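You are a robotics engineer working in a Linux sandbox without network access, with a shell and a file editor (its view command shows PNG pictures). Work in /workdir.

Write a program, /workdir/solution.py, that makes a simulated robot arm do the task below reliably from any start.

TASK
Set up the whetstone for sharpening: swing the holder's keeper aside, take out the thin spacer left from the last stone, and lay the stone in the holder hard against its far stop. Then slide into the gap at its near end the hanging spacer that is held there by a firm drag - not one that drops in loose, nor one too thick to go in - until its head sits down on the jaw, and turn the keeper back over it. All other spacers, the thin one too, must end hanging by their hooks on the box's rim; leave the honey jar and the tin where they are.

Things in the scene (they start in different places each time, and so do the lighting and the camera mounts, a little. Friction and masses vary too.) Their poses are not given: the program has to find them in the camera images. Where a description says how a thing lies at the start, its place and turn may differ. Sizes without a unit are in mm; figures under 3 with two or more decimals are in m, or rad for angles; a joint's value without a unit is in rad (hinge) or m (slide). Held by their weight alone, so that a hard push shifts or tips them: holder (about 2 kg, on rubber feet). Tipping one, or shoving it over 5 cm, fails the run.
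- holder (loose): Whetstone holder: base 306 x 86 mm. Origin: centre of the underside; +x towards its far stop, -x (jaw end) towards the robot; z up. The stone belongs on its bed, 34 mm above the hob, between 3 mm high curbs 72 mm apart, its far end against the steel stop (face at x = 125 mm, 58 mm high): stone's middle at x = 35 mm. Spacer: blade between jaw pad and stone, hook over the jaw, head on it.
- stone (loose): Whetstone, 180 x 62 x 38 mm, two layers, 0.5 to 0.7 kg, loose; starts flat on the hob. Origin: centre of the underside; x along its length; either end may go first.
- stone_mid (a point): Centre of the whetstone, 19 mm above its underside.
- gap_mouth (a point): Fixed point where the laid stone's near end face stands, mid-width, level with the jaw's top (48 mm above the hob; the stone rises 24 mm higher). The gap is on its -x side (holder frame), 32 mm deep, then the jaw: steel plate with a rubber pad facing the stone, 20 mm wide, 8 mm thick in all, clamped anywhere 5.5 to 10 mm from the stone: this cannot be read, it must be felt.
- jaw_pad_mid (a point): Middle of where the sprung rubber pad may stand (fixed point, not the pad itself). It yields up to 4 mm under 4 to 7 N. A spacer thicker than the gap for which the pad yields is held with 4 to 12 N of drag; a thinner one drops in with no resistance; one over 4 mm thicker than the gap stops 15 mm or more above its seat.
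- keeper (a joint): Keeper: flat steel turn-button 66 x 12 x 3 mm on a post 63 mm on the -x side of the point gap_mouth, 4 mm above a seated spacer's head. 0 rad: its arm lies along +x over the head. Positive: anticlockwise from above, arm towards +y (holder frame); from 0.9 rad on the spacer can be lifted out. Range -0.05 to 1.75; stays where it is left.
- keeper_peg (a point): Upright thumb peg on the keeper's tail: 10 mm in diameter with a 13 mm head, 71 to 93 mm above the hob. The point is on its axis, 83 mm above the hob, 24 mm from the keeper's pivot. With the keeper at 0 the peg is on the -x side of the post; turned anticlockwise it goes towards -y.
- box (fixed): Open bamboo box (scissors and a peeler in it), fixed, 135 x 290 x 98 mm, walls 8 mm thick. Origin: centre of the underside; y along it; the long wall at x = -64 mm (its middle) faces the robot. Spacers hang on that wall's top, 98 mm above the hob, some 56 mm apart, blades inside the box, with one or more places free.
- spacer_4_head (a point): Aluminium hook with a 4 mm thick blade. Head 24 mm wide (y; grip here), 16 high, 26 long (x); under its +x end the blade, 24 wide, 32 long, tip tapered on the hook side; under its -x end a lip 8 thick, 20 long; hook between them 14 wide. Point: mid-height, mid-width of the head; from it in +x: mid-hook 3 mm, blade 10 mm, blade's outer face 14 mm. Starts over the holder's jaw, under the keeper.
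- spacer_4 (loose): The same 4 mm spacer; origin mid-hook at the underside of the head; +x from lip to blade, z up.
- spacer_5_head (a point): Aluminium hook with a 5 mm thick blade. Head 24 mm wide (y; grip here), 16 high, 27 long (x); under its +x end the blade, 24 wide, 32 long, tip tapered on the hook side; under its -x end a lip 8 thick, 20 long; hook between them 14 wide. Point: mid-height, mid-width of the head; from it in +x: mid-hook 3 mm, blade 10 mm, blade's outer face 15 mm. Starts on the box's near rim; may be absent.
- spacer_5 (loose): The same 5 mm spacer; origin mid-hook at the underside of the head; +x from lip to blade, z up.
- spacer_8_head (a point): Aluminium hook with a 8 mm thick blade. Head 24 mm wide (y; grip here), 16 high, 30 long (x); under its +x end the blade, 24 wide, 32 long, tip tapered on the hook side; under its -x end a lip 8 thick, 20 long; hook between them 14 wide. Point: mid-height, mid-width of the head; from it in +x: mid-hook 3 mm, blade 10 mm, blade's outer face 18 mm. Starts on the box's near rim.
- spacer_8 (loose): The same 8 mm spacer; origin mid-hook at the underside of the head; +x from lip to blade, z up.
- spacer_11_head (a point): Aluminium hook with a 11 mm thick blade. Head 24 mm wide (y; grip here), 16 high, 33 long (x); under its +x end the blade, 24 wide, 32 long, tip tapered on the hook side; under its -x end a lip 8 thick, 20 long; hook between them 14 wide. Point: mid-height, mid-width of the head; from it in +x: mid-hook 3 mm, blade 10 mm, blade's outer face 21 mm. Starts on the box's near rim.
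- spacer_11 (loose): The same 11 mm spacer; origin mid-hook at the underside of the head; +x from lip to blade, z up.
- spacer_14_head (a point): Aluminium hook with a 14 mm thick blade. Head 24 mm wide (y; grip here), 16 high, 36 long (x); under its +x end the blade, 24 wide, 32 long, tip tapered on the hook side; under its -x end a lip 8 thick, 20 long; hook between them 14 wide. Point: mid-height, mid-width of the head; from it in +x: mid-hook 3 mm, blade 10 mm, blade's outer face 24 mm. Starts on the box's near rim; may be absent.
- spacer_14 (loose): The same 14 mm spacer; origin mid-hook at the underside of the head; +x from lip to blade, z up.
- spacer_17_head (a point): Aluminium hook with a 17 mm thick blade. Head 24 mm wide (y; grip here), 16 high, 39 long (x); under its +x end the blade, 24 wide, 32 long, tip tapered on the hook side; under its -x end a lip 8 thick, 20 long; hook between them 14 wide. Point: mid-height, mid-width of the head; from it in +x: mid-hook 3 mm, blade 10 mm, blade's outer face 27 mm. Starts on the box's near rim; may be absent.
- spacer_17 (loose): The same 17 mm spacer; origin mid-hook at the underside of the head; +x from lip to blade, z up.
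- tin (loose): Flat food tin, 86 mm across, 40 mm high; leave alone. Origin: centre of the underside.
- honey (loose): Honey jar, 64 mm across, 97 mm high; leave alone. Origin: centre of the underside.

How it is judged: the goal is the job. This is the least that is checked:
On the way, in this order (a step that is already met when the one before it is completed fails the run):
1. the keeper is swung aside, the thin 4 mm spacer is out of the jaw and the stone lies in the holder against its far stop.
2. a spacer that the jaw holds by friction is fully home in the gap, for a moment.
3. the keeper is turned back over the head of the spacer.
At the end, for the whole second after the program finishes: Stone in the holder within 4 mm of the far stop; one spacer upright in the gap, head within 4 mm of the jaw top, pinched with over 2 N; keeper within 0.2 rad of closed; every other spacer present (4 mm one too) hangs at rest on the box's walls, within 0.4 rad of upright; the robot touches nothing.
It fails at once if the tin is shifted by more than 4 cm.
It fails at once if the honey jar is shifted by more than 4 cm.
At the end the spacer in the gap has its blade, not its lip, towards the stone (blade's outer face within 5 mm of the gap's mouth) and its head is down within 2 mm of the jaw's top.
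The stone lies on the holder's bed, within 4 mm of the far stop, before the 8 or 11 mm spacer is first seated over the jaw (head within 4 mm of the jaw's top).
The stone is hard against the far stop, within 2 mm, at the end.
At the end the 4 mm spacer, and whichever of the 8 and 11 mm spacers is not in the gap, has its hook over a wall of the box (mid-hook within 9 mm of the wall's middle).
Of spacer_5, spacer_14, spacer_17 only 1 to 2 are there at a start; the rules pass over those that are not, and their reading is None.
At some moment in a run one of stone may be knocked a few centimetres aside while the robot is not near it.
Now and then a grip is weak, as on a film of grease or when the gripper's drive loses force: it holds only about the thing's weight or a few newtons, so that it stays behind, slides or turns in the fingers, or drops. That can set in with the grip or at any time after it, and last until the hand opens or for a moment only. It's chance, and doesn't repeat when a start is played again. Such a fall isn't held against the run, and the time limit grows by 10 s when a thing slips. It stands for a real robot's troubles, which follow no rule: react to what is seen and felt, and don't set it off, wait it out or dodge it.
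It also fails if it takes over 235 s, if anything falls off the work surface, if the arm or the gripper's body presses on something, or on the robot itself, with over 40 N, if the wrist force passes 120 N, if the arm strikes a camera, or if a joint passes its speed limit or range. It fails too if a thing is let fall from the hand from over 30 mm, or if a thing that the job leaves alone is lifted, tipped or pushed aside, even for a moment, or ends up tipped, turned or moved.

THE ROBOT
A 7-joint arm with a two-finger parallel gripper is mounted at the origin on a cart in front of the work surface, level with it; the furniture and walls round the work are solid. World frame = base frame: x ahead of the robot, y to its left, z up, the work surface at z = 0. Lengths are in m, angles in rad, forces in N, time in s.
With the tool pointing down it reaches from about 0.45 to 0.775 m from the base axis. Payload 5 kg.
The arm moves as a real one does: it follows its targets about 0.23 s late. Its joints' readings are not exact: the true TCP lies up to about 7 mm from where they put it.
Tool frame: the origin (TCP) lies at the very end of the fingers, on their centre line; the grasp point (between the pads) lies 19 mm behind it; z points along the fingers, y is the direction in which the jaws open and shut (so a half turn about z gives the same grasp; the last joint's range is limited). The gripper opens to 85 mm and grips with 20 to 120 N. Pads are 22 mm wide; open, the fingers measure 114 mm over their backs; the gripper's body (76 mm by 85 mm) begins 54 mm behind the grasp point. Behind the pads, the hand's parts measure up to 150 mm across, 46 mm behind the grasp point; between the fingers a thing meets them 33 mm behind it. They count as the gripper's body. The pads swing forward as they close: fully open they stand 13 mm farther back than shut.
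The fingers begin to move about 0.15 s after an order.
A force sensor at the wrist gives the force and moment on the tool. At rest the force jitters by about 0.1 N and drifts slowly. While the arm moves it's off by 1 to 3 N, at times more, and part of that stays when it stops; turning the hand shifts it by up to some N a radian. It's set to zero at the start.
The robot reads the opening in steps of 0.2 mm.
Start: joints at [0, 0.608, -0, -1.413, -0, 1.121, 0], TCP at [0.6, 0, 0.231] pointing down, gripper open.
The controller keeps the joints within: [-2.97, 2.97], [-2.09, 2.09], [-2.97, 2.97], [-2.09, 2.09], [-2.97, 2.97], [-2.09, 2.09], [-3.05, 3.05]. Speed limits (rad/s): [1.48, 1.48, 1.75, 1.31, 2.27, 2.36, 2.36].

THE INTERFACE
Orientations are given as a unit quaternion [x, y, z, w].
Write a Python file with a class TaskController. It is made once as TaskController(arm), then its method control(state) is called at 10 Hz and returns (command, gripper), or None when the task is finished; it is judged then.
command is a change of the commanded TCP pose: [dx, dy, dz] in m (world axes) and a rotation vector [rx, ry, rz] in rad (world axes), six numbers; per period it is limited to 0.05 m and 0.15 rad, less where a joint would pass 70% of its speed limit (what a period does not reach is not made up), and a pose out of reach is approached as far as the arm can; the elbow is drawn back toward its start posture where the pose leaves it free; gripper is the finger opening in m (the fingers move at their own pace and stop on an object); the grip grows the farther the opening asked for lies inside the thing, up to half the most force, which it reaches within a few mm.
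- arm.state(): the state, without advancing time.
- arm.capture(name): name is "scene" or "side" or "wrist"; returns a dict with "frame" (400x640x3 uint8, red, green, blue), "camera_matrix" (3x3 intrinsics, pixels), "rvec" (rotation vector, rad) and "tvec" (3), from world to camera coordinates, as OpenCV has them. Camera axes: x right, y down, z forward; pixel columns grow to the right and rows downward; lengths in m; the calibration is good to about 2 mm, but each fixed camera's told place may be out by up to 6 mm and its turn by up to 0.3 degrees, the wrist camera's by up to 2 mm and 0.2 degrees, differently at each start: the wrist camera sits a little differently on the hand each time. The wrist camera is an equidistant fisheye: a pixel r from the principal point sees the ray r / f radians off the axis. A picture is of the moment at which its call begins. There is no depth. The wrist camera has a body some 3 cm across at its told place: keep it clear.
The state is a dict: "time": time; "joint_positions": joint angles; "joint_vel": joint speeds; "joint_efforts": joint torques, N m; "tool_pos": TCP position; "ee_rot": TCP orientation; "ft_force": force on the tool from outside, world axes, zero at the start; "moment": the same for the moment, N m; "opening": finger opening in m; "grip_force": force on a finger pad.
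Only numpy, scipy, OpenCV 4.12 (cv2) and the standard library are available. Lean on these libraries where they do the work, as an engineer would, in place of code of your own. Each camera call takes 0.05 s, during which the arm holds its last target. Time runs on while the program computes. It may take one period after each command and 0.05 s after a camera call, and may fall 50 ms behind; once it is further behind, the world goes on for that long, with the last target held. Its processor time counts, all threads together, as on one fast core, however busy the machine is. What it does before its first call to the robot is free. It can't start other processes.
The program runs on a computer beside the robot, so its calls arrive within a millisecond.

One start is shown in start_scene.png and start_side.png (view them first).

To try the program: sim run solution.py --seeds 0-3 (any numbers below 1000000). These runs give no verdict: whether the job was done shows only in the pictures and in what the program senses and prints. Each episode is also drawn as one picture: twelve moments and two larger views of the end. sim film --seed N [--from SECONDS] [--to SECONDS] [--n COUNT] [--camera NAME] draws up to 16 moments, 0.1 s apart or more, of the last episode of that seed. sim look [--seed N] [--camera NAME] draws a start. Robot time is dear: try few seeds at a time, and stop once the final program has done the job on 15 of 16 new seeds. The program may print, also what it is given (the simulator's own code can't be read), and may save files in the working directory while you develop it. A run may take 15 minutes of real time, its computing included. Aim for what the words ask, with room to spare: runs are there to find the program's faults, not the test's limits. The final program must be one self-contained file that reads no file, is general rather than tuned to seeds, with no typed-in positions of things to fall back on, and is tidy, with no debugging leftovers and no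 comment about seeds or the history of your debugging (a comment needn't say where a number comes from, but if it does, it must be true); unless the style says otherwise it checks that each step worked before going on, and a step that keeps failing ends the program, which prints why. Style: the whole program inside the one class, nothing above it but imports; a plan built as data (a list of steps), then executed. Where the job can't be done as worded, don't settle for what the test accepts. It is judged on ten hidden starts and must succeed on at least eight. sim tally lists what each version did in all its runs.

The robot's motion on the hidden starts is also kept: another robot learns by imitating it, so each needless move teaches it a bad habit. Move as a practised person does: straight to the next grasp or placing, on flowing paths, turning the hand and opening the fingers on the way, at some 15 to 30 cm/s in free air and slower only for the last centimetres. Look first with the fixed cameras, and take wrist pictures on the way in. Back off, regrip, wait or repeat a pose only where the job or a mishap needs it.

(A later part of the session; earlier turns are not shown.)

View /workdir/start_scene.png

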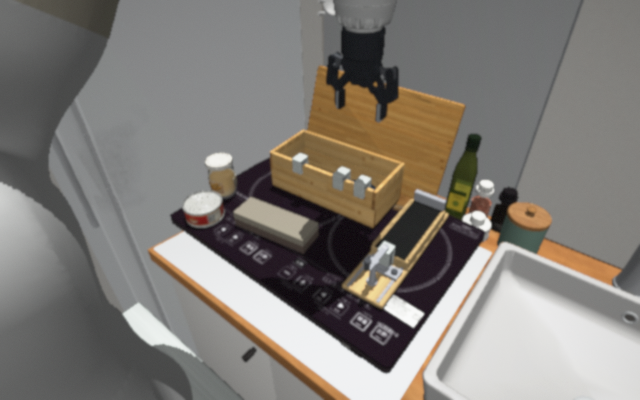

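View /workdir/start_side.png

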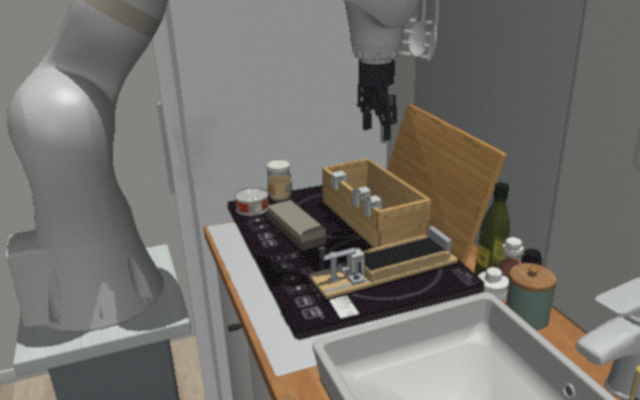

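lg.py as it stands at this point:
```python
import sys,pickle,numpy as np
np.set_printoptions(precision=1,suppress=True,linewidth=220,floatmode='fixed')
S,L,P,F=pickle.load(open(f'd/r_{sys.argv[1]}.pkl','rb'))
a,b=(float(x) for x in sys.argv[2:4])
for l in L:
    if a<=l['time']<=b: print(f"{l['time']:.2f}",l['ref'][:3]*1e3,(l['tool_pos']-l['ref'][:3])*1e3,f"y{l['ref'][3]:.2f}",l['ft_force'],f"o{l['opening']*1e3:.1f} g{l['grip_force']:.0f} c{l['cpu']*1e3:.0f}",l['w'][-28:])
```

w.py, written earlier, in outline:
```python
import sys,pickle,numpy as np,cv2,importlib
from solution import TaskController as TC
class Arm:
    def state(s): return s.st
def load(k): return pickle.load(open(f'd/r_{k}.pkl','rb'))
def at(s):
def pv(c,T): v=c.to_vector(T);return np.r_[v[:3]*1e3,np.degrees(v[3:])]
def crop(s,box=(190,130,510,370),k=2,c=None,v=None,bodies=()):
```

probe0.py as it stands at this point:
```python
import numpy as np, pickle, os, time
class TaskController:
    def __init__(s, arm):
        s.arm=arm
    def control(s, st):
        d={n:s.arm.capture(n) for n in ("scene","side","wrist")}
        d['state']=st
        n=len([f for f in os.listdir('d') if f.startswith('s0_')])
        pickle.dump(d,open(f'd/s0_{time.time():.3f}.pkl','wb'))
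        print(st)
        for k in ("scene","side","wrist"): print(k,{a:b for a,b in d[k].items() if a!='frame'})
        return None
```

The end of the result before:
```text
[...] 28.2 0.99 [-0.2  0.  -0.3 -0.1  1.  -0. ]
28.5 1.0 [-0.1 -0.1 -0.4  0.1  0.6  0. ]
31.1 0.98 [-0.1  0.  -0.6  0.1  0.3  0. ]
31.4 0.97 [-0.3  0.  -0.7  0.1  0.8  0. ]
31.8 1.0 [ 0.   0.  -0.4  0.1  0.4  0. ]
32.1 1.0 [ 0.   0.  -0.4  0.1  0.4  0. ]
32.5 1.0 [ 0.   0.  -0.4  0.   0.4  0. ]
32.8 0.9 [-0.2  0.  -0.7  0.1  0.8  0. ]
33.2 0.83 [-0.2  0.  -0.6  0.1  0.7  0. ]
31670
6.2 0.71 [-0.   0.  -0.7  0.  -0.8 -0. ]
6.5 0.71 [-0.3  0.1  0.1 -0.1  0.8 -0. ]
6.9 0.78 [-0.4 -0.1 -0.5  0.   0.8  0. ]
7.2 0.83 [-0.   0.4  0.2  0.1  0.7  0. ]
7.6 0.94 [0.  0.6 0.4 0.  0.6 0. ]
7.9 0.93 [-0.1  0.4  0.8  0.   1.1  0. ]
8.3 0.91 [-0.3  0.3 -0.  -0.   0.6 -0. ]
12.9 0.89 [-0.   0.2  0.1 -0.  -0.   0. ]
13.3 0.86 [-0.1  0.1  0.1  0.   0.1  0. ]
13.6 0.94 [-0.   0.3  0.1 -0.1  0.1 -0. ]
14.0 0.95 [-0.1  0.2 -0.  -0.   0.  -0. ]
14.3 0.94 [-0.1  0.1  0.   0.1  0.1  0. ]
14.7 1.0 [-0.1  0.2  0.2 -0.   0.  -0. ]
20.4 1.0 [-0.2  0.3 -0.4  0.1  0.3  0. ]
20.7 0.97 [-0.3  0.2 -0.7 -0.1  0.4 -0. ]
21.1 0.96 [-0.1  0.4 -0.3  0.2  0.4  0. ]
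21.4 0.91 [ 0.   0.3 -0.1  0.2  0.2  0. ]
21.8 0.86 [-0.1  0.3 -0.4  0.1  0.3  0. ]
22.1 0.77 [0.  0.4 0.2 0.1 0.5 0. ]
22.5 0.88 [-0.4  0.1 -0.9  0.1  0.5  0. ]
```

```bash
cd /workdir; python3 lg.py 31419 11 14; python3 lg.py 31541 29.6 31.3;python3 - <<'E'
from w import *
S,L,P,F=load(31419)
W=[s for s in S if s['name']=='wrist' and s['state']['time']>10.8]
ims=[]
for s in W:
    c,v=at(s);ims.append(crop(s,(0,0,640,400),1,c,v,c.bodies('jaw','holder')))
print(pv(c,c.box),[ (q['size'],pv(c,c.spacer_pose(q))) for q in c.spacers])
S=load(30374)[0];s=S[2];c,v=at(S[4]);c.state=s['state'];v=c.make_view('wrist',s,s['state'])
grid(ims,3)
cv2.imwrite('b.png',crop(s,(80,150,440,290),5,c,v,c.bodies('jaw','holder','box','stone')))
E
```

View /workdir/a.png

View /workdir/b.png

```text
11.07 [490.6  33.4 118.5] [19.3 25.9  0.7] y-1.73 [-0.0  1.5  0.8] o75.9 g0 c0 lay_stone/reach/move
11.17 [486.5  27.8 110.5] [18.1 24.3  8.5] y-1.78 [0.1 0.4 0.4] o75.9 g0 c0 lay_stone/reach/move
11.27 [483.8  25.0  94.4] [15.1 19.4 23.9] y-1.75 [0.2 0.6 0.8] o75.9 g0 c18 lay_stone/reach/move
11.42 [481.7  22.1  79.1] [10.1 12.6 35.6] y-1.72 [-0.1  0.4  0.5] o75.9 g0 c1 lay_stone/reach/move
11.52 [479.5  19.2  63.8] [ 8.7 10.9 44.3] y-1.69 [0.1 0.8 0.4] o75.9 g0 c0 lay_stone/reach/move
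11.62 [479.0  18.6  53.2] [ 6.4  7.5 44.0] y-1.68 [-0.5  0.6  0.6] o75.9 g0 c23 lay_stone/reach/move
11.77 [479.0  18.6  44.4] [ 3.2  3.5 34.6] y-1.68 [ 0.2  0.5 -0.3] o75.9 g0 c0 lay_stone/reach/move
11.87 [479.0  18.6  35.5] [ 1.8  1.6 32.2] y-1.68 [-0.4  0.2  0.3] o75.9 g0 c0 lay_stone/reach/move
11.97 [479.1  18.7  26.3] [ 0.8  0.4 30.9] y-1.68 [0.0 0.4 0.5] o75.9 g0 c22 lay_stone/reach/move
12.12 [479.1  18.7  17.4] [ 0.2 -0.1 27.1] y-1.68 [ 0.1  0.5 -0.0] o75.9 g0 c0 lay_stone/reach/move
12.22 [479.1  18.7   8.6] [ 0.1 -0.2 28.2] y-1.68 [-0.1  0.6  0.1] o75.9 g0 c0 lay_stone/reach/move
12.32 [479.0  18.8  -0.5] [ 0.3 -0.2 29.3] y-1.68 [-0.3  0.9  0.6] o75.9 g0 c29 lay_stone/reach/move
12.47 [479.0  18.8  -0.5] [ 0.1 -0.1 17.9] y-1.68 [-1.3  0.7  1.3] o76.1 g1 c0 lay_stone/grip/pause
12.57 [479.0  18.8  -0.5] [ 0.1 -0.1 10.9] y-1.68 [-1.4  0.7  0.9] o76.1 g1 c0 lay_stone/grip/pause
12.67 [479.0  18.8  -0.5] [-0.0 -0.1  5.3] y-1.68 [-0.7  0.9  0.5] o76.1 g0 c0 lay_stone/grip/pause
12.77 [479.0  18.8  -0.5] [-0.1 -0.0  1.9] y-1.68 [-0.5  0.7  0.1] o76.1 g0 c0 lay_stone/grip/pause
12.87 [479.0  18.8  -0.5] [-0.2 -0.0  1.0] y-1.68 [-13.7   0.8  59.1] o73.3 g47 c259 
29.68 [549.7 118.5 101.2] [ 0.3 -0.8 16.0] y-0.06 [ 0.3  0.5 -0.3] o38.0 g0 c1 pacer/pick_spacer/grip/pause
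29.78 [549.7 118.5 101.2] [ 0.2 -0.2  9.8] y-0.06 [ 0.2  0.3 -0.7] o38.0 g0 c0 pacer/pick_spacer/grip/pause
29.88 [549.7 118.5 101.2] [ 0.1 -0.0  4.8] y-0.06 [ 0.5 -0.3 -0.4] o38.0 g0 c0 pacer/pick_spacer/grip/pause
29.98 [549.7 118.5 101.2] [ 0.0 -0.0  1.7] y-0.06 [-0.0 -0.2 -0.4] o38.0 g0 c0 pacer/pick_spacer/grip/pause
30.08 [549.7 118.5 101.2] [ 0.0 -0.0  0.6] y-0.06 [ 0.1  0.2 -0.3] o32.0 g0 c0 pacer/pick_spacer/grip/pause
30.18 [549.7 118.5 117.1] [  0.0   0.0 -15.4] y-0.06 [-4.3 -0.7 13.7] o22.3 g60 c0 spacer/try_in_gap/reach/move
30.28 [549.7 118.5 133.0] [ -0.0   0.0 -30.8] y-0.06 [-0.1 -0.2 -1.6] o22.3 g59 c0 spacer/try_in_gap/reach/move
30.38 [547.4 113.0 147.8] [  2.3   5.5 -41.4] y-0.06 [-0.2 -0.3 -1.9] o22.3 g59 c0 spacer/try_in_gap/reach/move
30.48 [541.4  99.2 160.8] [  8.2  19.0 -45.4] y-0.06 [ 0.1 -0.2 -2.7] o22.3 g59 c45 spacer/try_in_gap/reach/move
30.63 [531.9  77.1 162.0] [ 16.9  38.8 -29.1] y-0.05 [ 0.7  0.1 -0.7] o22.3 g59 c1 spacer/try_in_gap/reach/move
30.73 [522.1  54.1 162.0] [ 24.3  56.0 -17.8] y-0.04 [ 1.0  0.9 -0.1] o22.3 g59 c0 spacer/try_in_gap/reach/move
30.83 [512.2  31.0 162.0] [29.5 67.4 -8.7] y-0.03 [0.5 1.5 0.6] o22.3 g59 c70 spacer/try_in_gap/reach/move
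30.98 [502.3   8.0 162.0] [29.8 67.2 -1.3] y-0.03 [ 0.1  0.7 -0.1] o23.6 g15 c0 spacer/try_in_gap/reach/move
31.08 [492.5 -15.0 162.0] [32.0 71.9 -0.1] y-0.02 [ 0.8  0.2 -0.7] o21.9 g62 c0 spacer/try_in_gap/reach/move
31.18 [482.7 -37.8 161.8] [33.2 74.0  0.4] y-0.01 [-0.2  0.9 -0.5] o21.9 g62 c86 spacer/try_in_gap/reach/move
[636.9  34.3  -2.7  -3.3   0.   -0. ] [(4, array([580.2, 152.4,  95.3,  -3. ,   0. ,  -0. ])), (np.int64(8), array([568. , -55.7,  95.3,  -2.8,   0. ,  -0. ])), (np.int64(11), array([573.4,  43.9,  95.3,  -3. ,   0. ,  -0. ])), (np.int64(17), array([576.7,  98.4,  95.3,  -3.5,   0. ,  -0. ]))]
```

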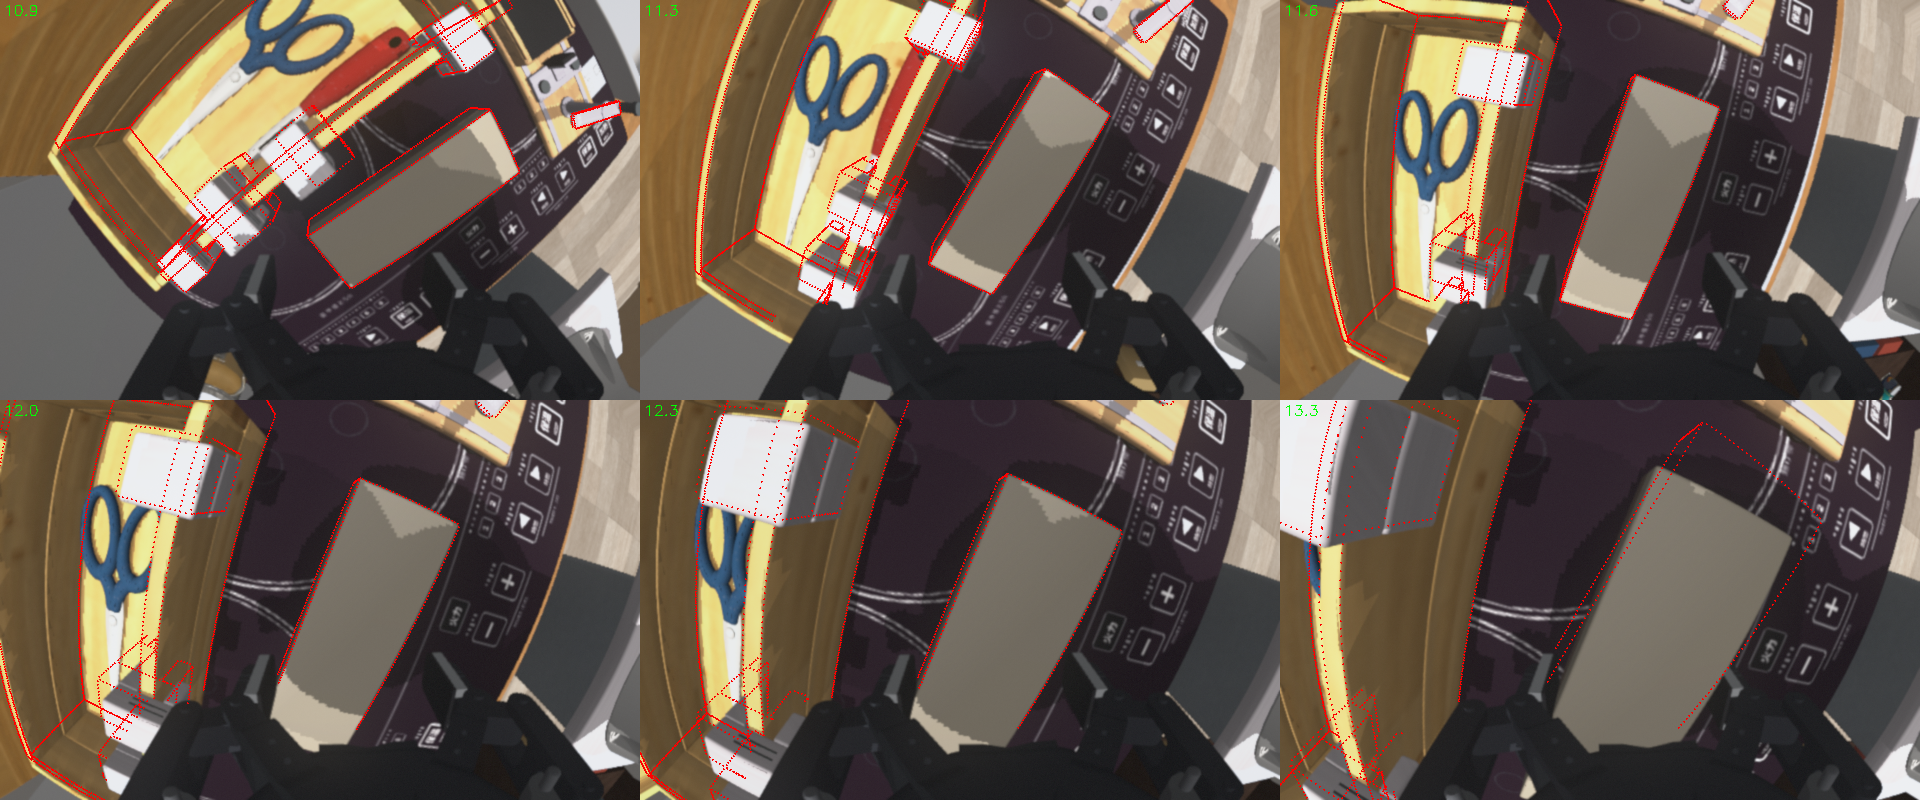

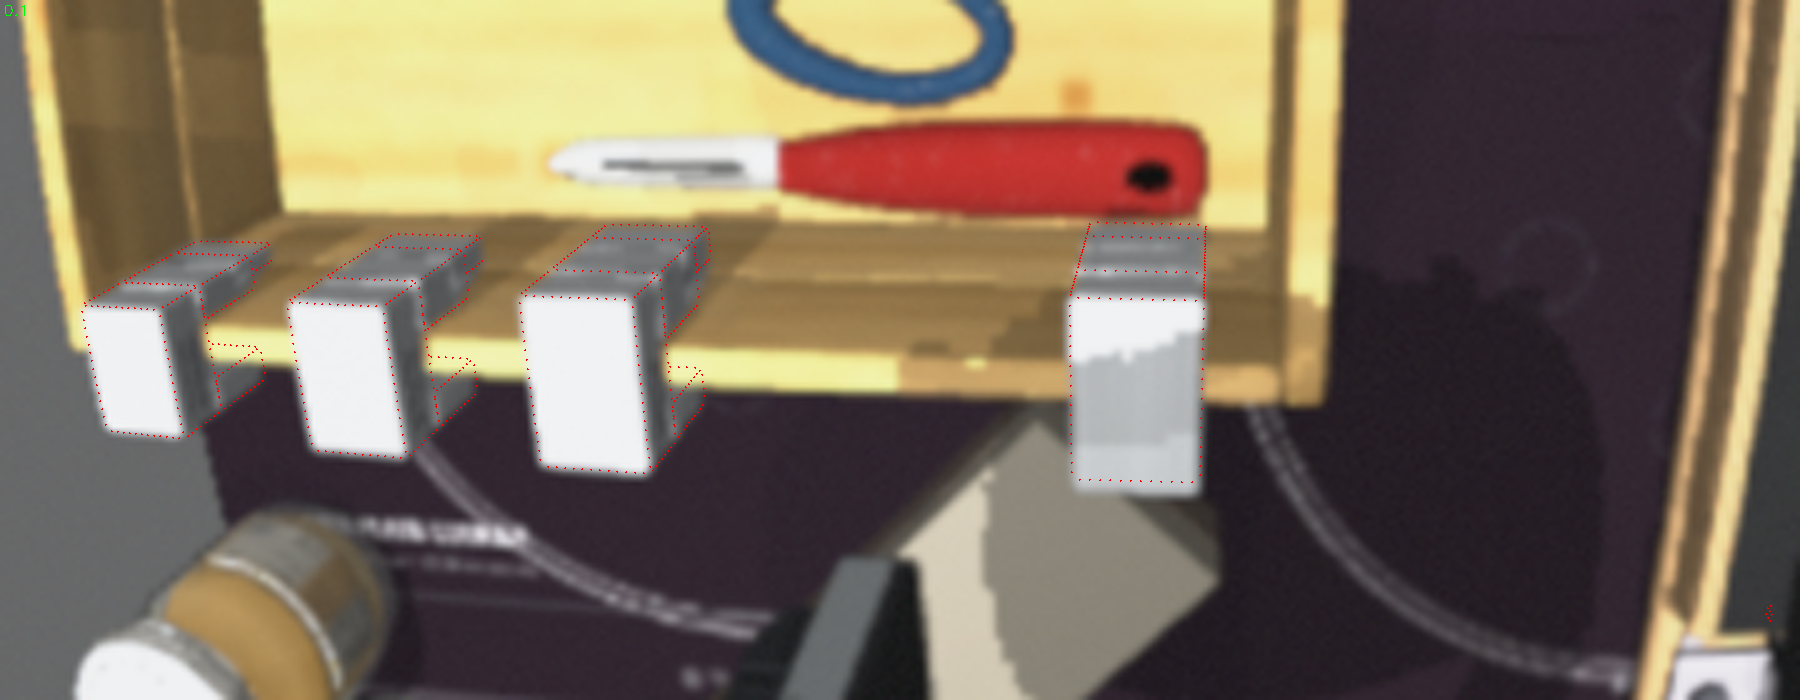

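```bash
cd /workdir; cat > probe0.py <<'E'
import pickle
class TaskController:
    def __init__(s, arm):
        s.arm=arm
    def control(s, st):
        d={n:s.arm.capture(n) for n in ("scene","side","wrist")}
        d['state']=st
        key=f"{abs(d['scene']['tvec'][0])*1e5:.0f}"
        pickle.dump(d,open(f'd/st_{key}.pkl','wb')); print(key)
        return None
E
sim run probe0.py --seeds 0-39 | grep -v peaks | grep -v printed | tr '\n' ' ' | sed 's/: ran ([0-9.]* s)//g' > keys.txt; cat keys.txt
cat > t4.py <<'E'
from w import *
import re,time,io,contextlib
K=dict(re.findall(r'seed (\d+)\s+(\d+)',open('keys.txt').read()))
class A:
    def __init__(s,d): s.d=d
    def state(s): return s.d['state']
    def capture(s,n): return s.d[n]
def start(k):
    d=pickle.load(open(f'd/st_{K[str(k)]}.pkl','rb'));c=TC(A(d));c.state=d['state']
    c.aim=c.sent=c.to_vector(c.hand_pose(c.state));c.trail=np.tile(c.aim,(4,1))
    list(c.survey() or []);return c
if __name__=='__main__':
  for k in K:
    try:
        with contextlib.redirect_stdout(io.StringIO()) as o: c=start(k)
    except Exception as e: print(k,'FAIL',repr(e));continue
    sb=np.linalg.inv(c.box)@c.stone; hb=np.linalg.inv(c.box)@c.holder@c.frame(.035)
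    print(k,'B',pv(c,c.box)[[0,1,3]],'H',pv(c,c.holder)[[0,1,3]],'S',pv(c,c.stone)[[0,1,3]],'wall',round(-sb[0,3]*1e3-67.5),'end',round(-hb[1,3]*1e3-145),[int(s['size']) for s in c.spacers[1:]],[round(float(l.split()[1]),1) for l in o.getvalue().splitlines()])
E
OMP_NUM_THREADS=1 python3 t4.py
```

```text
seed 0     30510 seed 1     31471 seed 2     31670 seed 3     31541 seed 4     31419 seed 5     30273 seed 6     30374 seed 7     30828 seed 8     31397 seed 9     29813 seed 10     31276 seed 11     29869 seed 12     31477 seed 13     31693 seed 14     31053 seed 15     31126 seed 16     31463 seed 17     31064 seed 18     30519 seed 19     31433 seed 20     30848 seed 21     31164 seed 22     30179 seed 23     31589 seed 24     30750 seed 25     31235 seed 26     29331 seed 27     31198 seed 28     29706 seed 29     32129 seed 30     32114 seed 31     31457 seed 32     32504 seed 33     30021 seed 34     32498 seed 35     30500 seed 36     31074 seed 37     31375 seed 38     30039 seed 39     30862 40 run 0 B [609.8 142.7   3.1] H [ 543.6 -167.3   -7.1] S [423.7  92.2  38.9] wall 121 end 167 [8, 17, 11] [8.1, 16.0, 11.0]
1 B [620.2 135.3  -0.6] H [ 556.8 -149.2    6. ] S [419.3  44.1  70.8] wall 132 end 136 [8, 11, 5] [7.5, 10.4, 4.6]
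2 B [634.2  54.   -4.8] H [ 511.1 -169.8   -6.2] S [441.7  12.   49.1] wall 121 end 89 [14, 17, 8, 11] [13.5, 16.7, 7.4, 10.5]
3 B [618.3 116.   -3.6] H [ 517.5 -140.1    1.5] S [414.6  89.9  99.7] wall 134 end 114 [11, 5, 8] [10.7, 4.5, 7.6]
4 B [637.1  37.4  -3.3] H [ 553.5 -179.2   -5.5] S [478.1  16.3  83.3] wall 90 end 77 [8, 11, 17] [7.0, 10.3, 15.3]
5 B [609.4 114.1  -5. ] H [ 552.9 -162.1   -2.8] S [413.9  64.5 101. ] wall 123 end 134 [14, 8, 11] [13.5, 7.3, 10.0]
6 B [633.4 137.   -1.5] H [ 525.9 -152.9   -2.2] S [454.1  99.6 135.7] wall 111 end 148 [14, 14, 11, 8] [14.2, 13.9, 10.8, 7.8]
7 B [634.3 119.5   4.2] H [ 519.1 -177.9   -3.5] S [503.8 -15.2 107.2] wall 73 end 148 [11, 8, 11] [11.8, 7.5, 10.6]
8 B [635.3  84.5  -1.2] H [ 522.8 -158.5    4.4] S [431.  107.9  71. ] wall 137 end 97 [8, 17, 11] [7.9, 17.3, 10.8]
9 B [617.5 126.8   5.2] H [ 526.5 -180.8    3.7] S [423.4  28.3 133.9] wall 135 end 154 [11, 8, 5] [10.6, 7.6, 4.7]
10 FAIL Setback('the stone is not to be seen')
11 B [624.  116.8  -3.9] H [ 528.7 -161.8   -7. ] S [421.5  27.1 127.1] wall 128 end 141 [5, 17, 11, 8] [4.6, 15.8, 10.0, 7.6]
12 B [596.4  93.4  -4.1] H [ 506.3 -176.7   -4.4] S [438.4  11.1  75.3] wall 84 end 131 [14, 11, 8] [12.5, 9.5, 8.0]
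13 B [613.  147.8  -5.4] H [ 539.3 -142.6   -3.6] S [424.8  60.3  94.8] wall 112 end 150 [11, 17, 8, 14] [10.7, 16.6, 7.6, 13.7]
14 FAIL Setback('the stone is not to be seen')
15 B [623.2 144.9  -1.4] H [ 548.4 -198.5   -7.6] S [458.6  74.8  64.3] wall 95 end 204 [8, 14, 11] [7.7, 13.6, 10.7]
16 B [620.4  94.6   4.4] H [ 528.2 -135.7   -2. ] S [445.5  47.7 116.1] wall 110 end 82 [11, 5, 8] [10.6, 4.6, 7.8]
17 B [643.1  89.4   1.5] H [ 549.8 -181.3   -2.3] S [416.7 107.9  86.1] wall 158 end 126 [8, 17, 11, 5] [7.8, 17.1, 10.5, 4.7]
18 B [639.7 139.2   1.2] H [ 545.8 -115.1   -6.4] S [453.3  77.5  47.2] wall 120 end 112 [14, 17, 8, 11] [13.8, 16.8, 7.7, 10.6]
19 B [643.3 111.6   0.6] H [ 495.9 -188.8   -5.9] S [406.1  69.8 120. ] wall 170 end 158 [11, 8, 14] [10.8, 7.6, 13.8]
20 B [617.7 111.4   6.1] H [ 527.1 -152.     0.4] S [451.4  42.5  86.5] wall 105 end 111 [14, 11, 17, 8] [13.7, 10.8, 16.5, 7.7]
21 B [624.5 138.   -4. ] H [ 549.6 -189.5   -6.3] S [455.6 -17.5 142.2] wall 90 end 188 [14, 5, 8, 11] [13.1, 4.3, 7.2, 10.3]
22 B [635.2 131.6   4.3] H [ 519.5 -191.7    2.8] S [441.8  79.7 103.3] wall 129 end 170 [8, 5, 11] [8.0, 4.5, 10.5]
23 B [631.4 110.9  -2.9] H [ 556.8 -120.7   -5.8] S [439.   52.2 151.4] wall 122 end 92 [5, 11, 8, 14] [5.3, 11.0, 7.9, 14.0]
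24 B [617.4 116.7  -4.3] H [ 524.  -179.3    0.8] S [456.6 103.3  94.7] wall 92 end 154 [11, 14, 17, 8] [10.6, 12.8, 16.5, 7.9]
25 B [608.7  93.4   3.8] H [ 515.7 -195.    -2.8] S [434.2  81.   74.3] wall 107 end 141 [14, 11, 8] [13.6, 10.7, 7.9]
26 B [631.6  84.6  -3.6] H [ 557.9 -189.6    2.9] S [411.4  50.9  86.7] wall 150 end 129 [8, 11, 17] [7.6, 10.6, 16.7]
27 B [630.7 126.4  -3. ] H [ 517.2 -183.4   -3. ] S [430.9 128.4   9.8] wall 132 end 170 [17, 11, 8, 5] [16.4, 10.2, 7.0, 4.3]
28 B [606.4 102.4   5.5] H [ 547.8 -171.5   -6.7] S [414.3  91.3  78.9] wall 125 end 129 [5, 8, 14, 11] [4.6, 7.4, 12.6, 10.5]
29 B [643.1 139.1  -0.8] H [ 566.6 -186.8   -3.3] S [436.1  82.5 141.1] wall 139 end 184 [14, 11, 8] [13.8, 10.9, 7.6]
30 B [636.2  95.2  -4.1] H [ 545.3 -153.2    1.5] S [424.5 102.6 105.6] wall 144 end 106 [11, 8, 14] [10.4, 7.4, 13.5]
31 B [609.2  90.4  -3.5] H [ 546.6 -142.9   -0.5] S [440.9 103.3 102.6] wall 101 end 90 [5, 11, 17, 8] [4.4, 9.6, 16.4, 7.7]
32 B [623.5 142.5   2.2] H [ 509.2 -164.5   -2.5] S [458.3 -26.3 148.7] wall 104 end 160 [11, 5, 8, 14] [10.8, 4.8, 7.6, 13.9]
33 B [645.4  23.2   0.6] H [ 552.8 -195.2   -4.6] S [465.5  68.3 103.9] wall 112 end 76 [11, 14, 14, 14] [10.7, 14.9, 13.3, 13.6]
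34 B [610.3  66.7   5. ] H [ 521.  -182.1    2.6] S [446.1  42.1 117.9] wall 98 end 97 [11, 14, 8] [10.7, 13.6, 7.5]
35 B [599.9  67.6   5.2] H [ 544.  -157.7    6. ] S [434.6  92.2  96.2] wall 95 end 74 [8, 8] [6.3, 7.3]
36 B [604.6 121.5   4.7] H [ 534.2 -189.8   -1.4] S [415.8  67.   95.6] wall 125 end 163 [17, 8, 11, 5] [16.4, 7.5, 10.2, 4.9]
37 B [580.2  58.2  -4.6] H [ 504.6 -191.4    3.6] S [432.9  38.9  91.7] wall 78 end 105 [8, 11, 14, 17] [8.0, 9.8, 12.6, 16.2]
38 B [626.7 129.1   0.2] H [ 526.4 -166.5    2. ] S [446.5  10.7  90. ] wall 113 end 149 [14, 11, 8, 17] [13.5, 10.6, 7.7, 16.4]
39 B [600.6 139.7  -2.7] H [ 557.7 -138.7   -2.6] S [426.3  79.5  81.5] wall 104 end 135 [14, 11, 8, 17] [12.4, 10.7, 7.9, 16.7]
```

```bash
cd /workdir; cat > t5.py <<'E'
from t4 import *
ims=[]
for k in (10,14,33,35,7,37):
    d=pickle.load(open(f'd/st_{K[str(k)]}.pkl','rb'));c=TC(A(d));c.state=d['state']
    try: next(c.survey(),None)
    except Exception as e: pass
    for n in ('scene','side','wrist'):
        s=dict(d[n],state=d['state']);v=c.make_view(n,s,d['state'])
        b=(120,100,440,300) if n!='wrist' else (60,150,460,400)
        ims.append(cv2.resize(crop(s,b,2,c,v,c.bodies('box','holder','jaw','keeper')),(640,400)))
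        if k in (10,14) and n=='scene': print(s['frame'][190:260:10,240:320:10].reshape(-1,3).tolist())
grid(ims[:9],3);grid(ims[9:],3,'b.png')
E
python3 t5.py
```

View /workdir/a.png

View /workdir/b.png

```text
[[93, 87, 80], [60, 53, 53], [67, 57, 58], [57, 48, 47], [57, 46, 48], [96, 76, 56], [160, 126, 82], [139, 107, 67], [60, 51, 53], [64, 56, 57], [60, 51, 53], [55, 45, 47], [56, 49, 45], [100, 91, 79], [97, 87, 76], [82, 65, 47], [61, 53, 54], [58, 50, 51], [62, 55, 54], [46, 40, 39], [101, 93, 80], [99, 91, 79], [100, 92, 78], [101, 91, 79], [77, 68, 70], [70, 60, 62], [54, 48, 46], [51, 45, 43], [71, 62, 54], [99, 90, 77], [100, 92, 79], [125, 114, 97], [66, 59, 59], [60, 52, 54], [51, 45, 45], [46, 41, 40], [43, 37, 36], [44, 37, 35], [73, 62, 54], [110, 101, 86], [58, 53, 51], [62, 57, 56], [55, 49, 49], [48, 42, 41], [51, 45, 45], [42, 35, 35], [50, 41, 44], [57, 46, 45], [60, 54, 52], [69, 62, 62], [72, 67, 65], [62, 57, 57], [47, 43, 41], [48, 41, 41], [53, 43, 45], [51, 41, 43]]
[[97, 92, 84], [62, 55, 55], [65, 56, 53], [168, 136, 92], [171, 135, 86], [143, 115, 76], [131, 108, 74], [127, 102, 68], [88, 82, 76], [59, 51, 53], [71, 63, 65], [59, 50, 51], [102, 81, 60], [141, 115, 78], [128, 102, 65], [126, 103, 69], [63, 56, 58], [65, 58, 59], [60, 51, 54], [54, 45, 47], [56, 47, 47], [46, 37, 34], [87, 70, 48], [132, 107, 71], [50, 47, 46], [51, 46, 45], [57, 52, 51], [46, 41, 39], [46, 39, 37], [43, 36, 33], [45, 37, 31], [53, 46, 40], [56, 51, 50], [51, 47, 45], [52, 47, 46], [54, 47, 48], [42, 36, 37], [69, 63, 55], [88, 81, 71], [88, 82, 71], [52, 48, 47], [56, 52, 52], [51, 47, 46], [83, 78, 70], [89, 85, 74], [89, 83, 73], [87, 81, 71], [88, 82, 72], [58, 53, 54], [92, 87, 78], [90, 85, 76], [91, 87, 77], [88, 83, 73], [89, 84, 74], [89, 84, 74], [84, 78, 67]]
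size 10.668635947778334 -0.10032607399066683
size 14.892342658657943 -0.04073246636655828
size 13.298983018272963 0.015571300892310042
size 13.566346090001456 0.12952087856472455
size 6.295577015934206 -0.001543090946953856
size 7.329866454881645 0.08730550091559473
size 11.805579669478258 -0.11178233297986942
size 7.45143335976551 -0.05482473896180161
size 10.585394537257523 0.0010520227324638393
size 7.96022465670196 -0.05968417347917937
size 9.820427771839734 -0.0014424913545536128
size 12.571792221344463 0.05367142473681
size 16.183637858548433 0.10971135555600472
```

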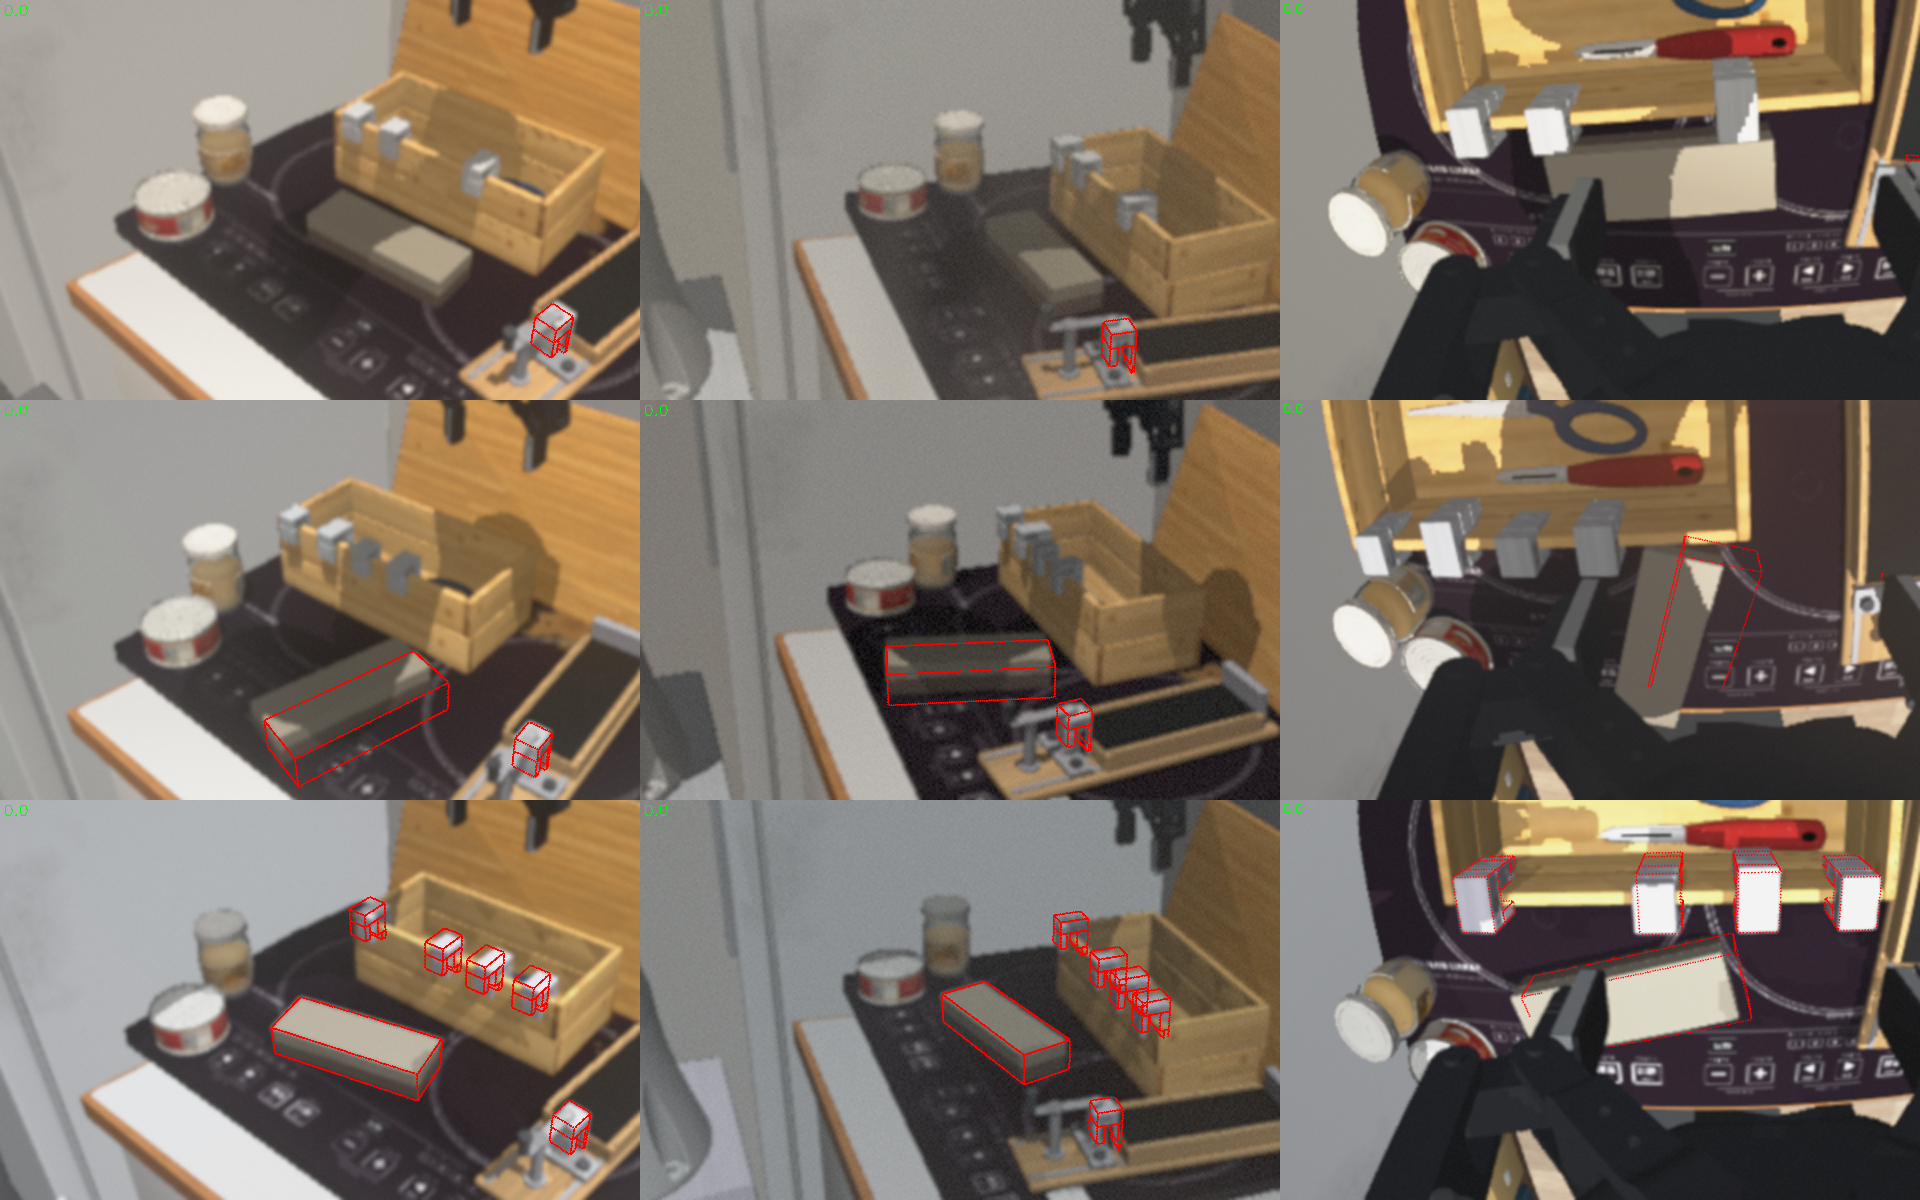

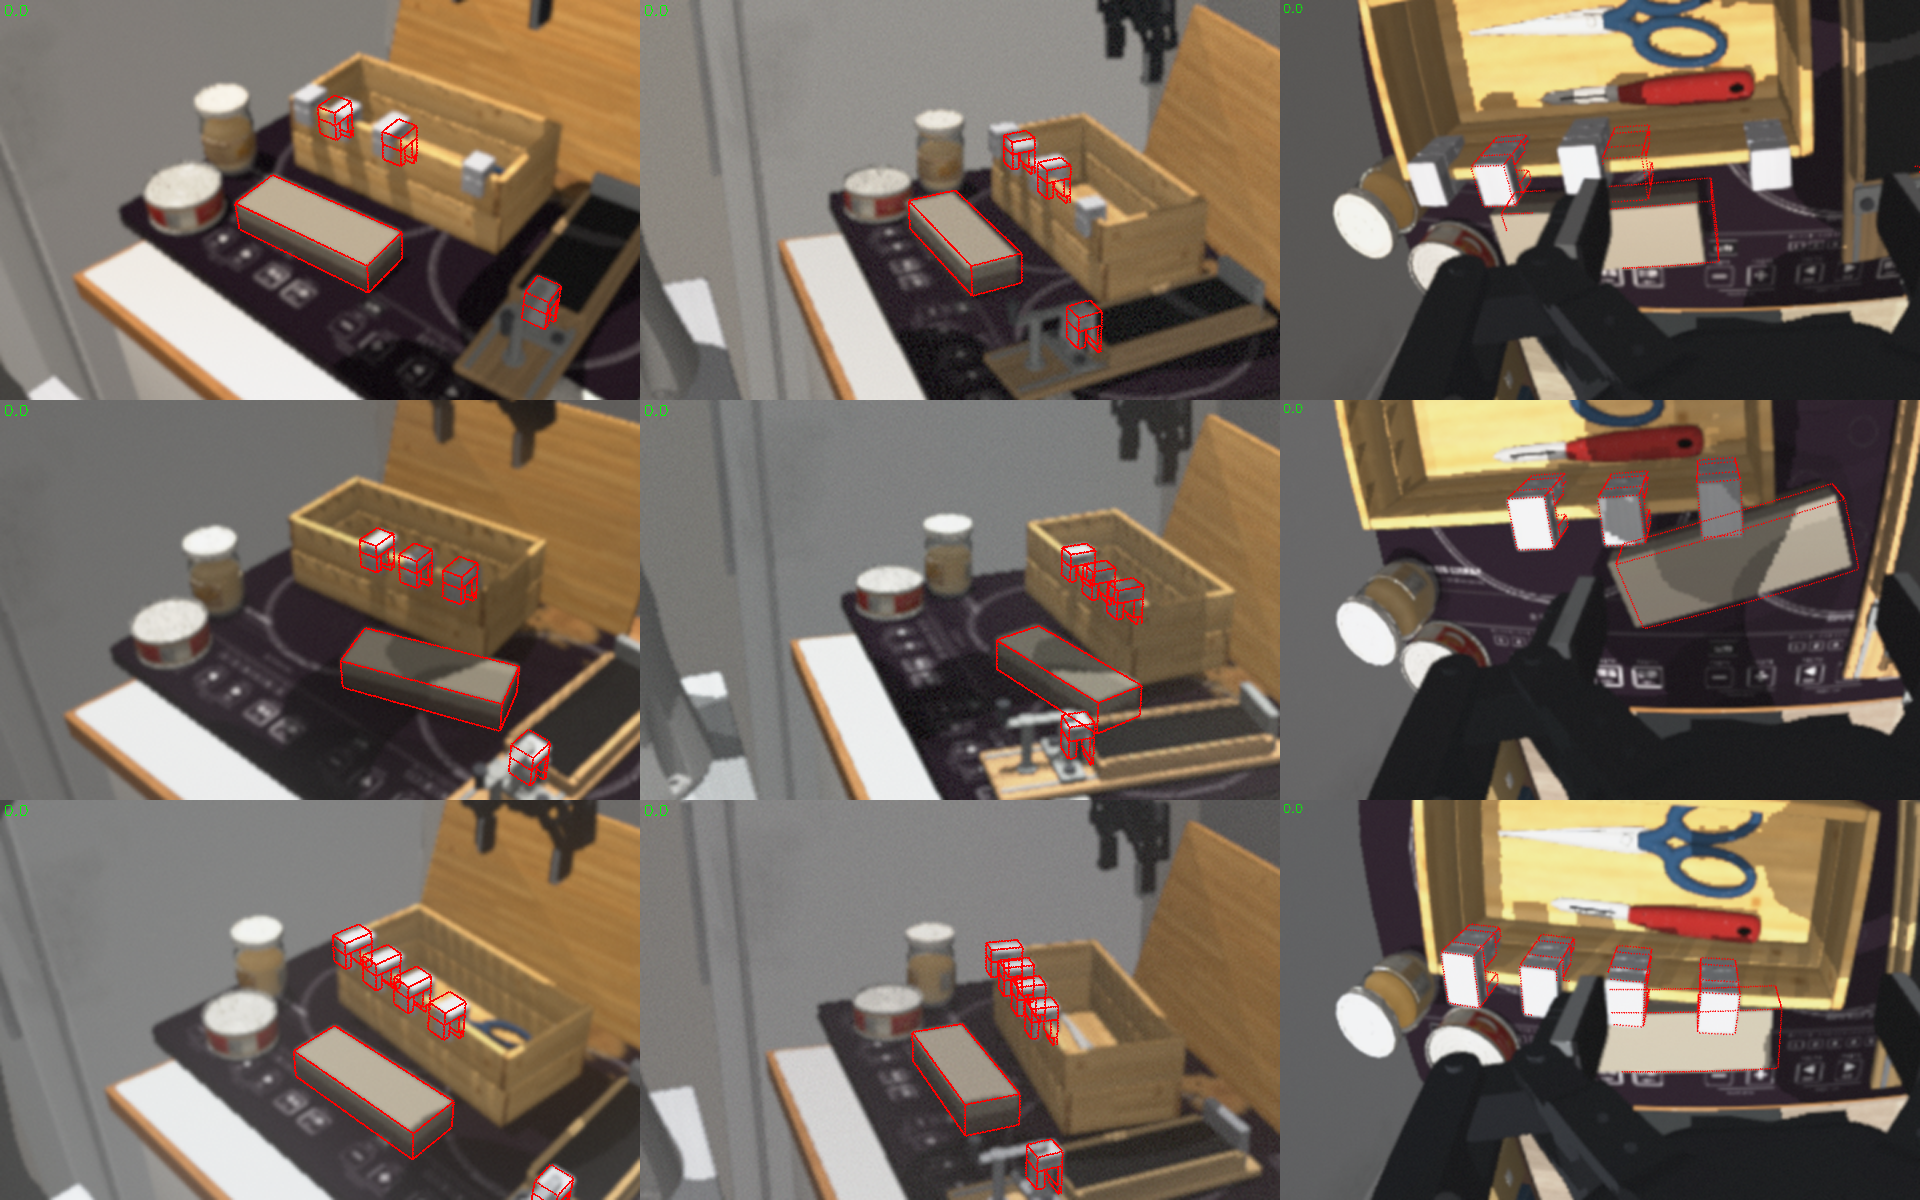

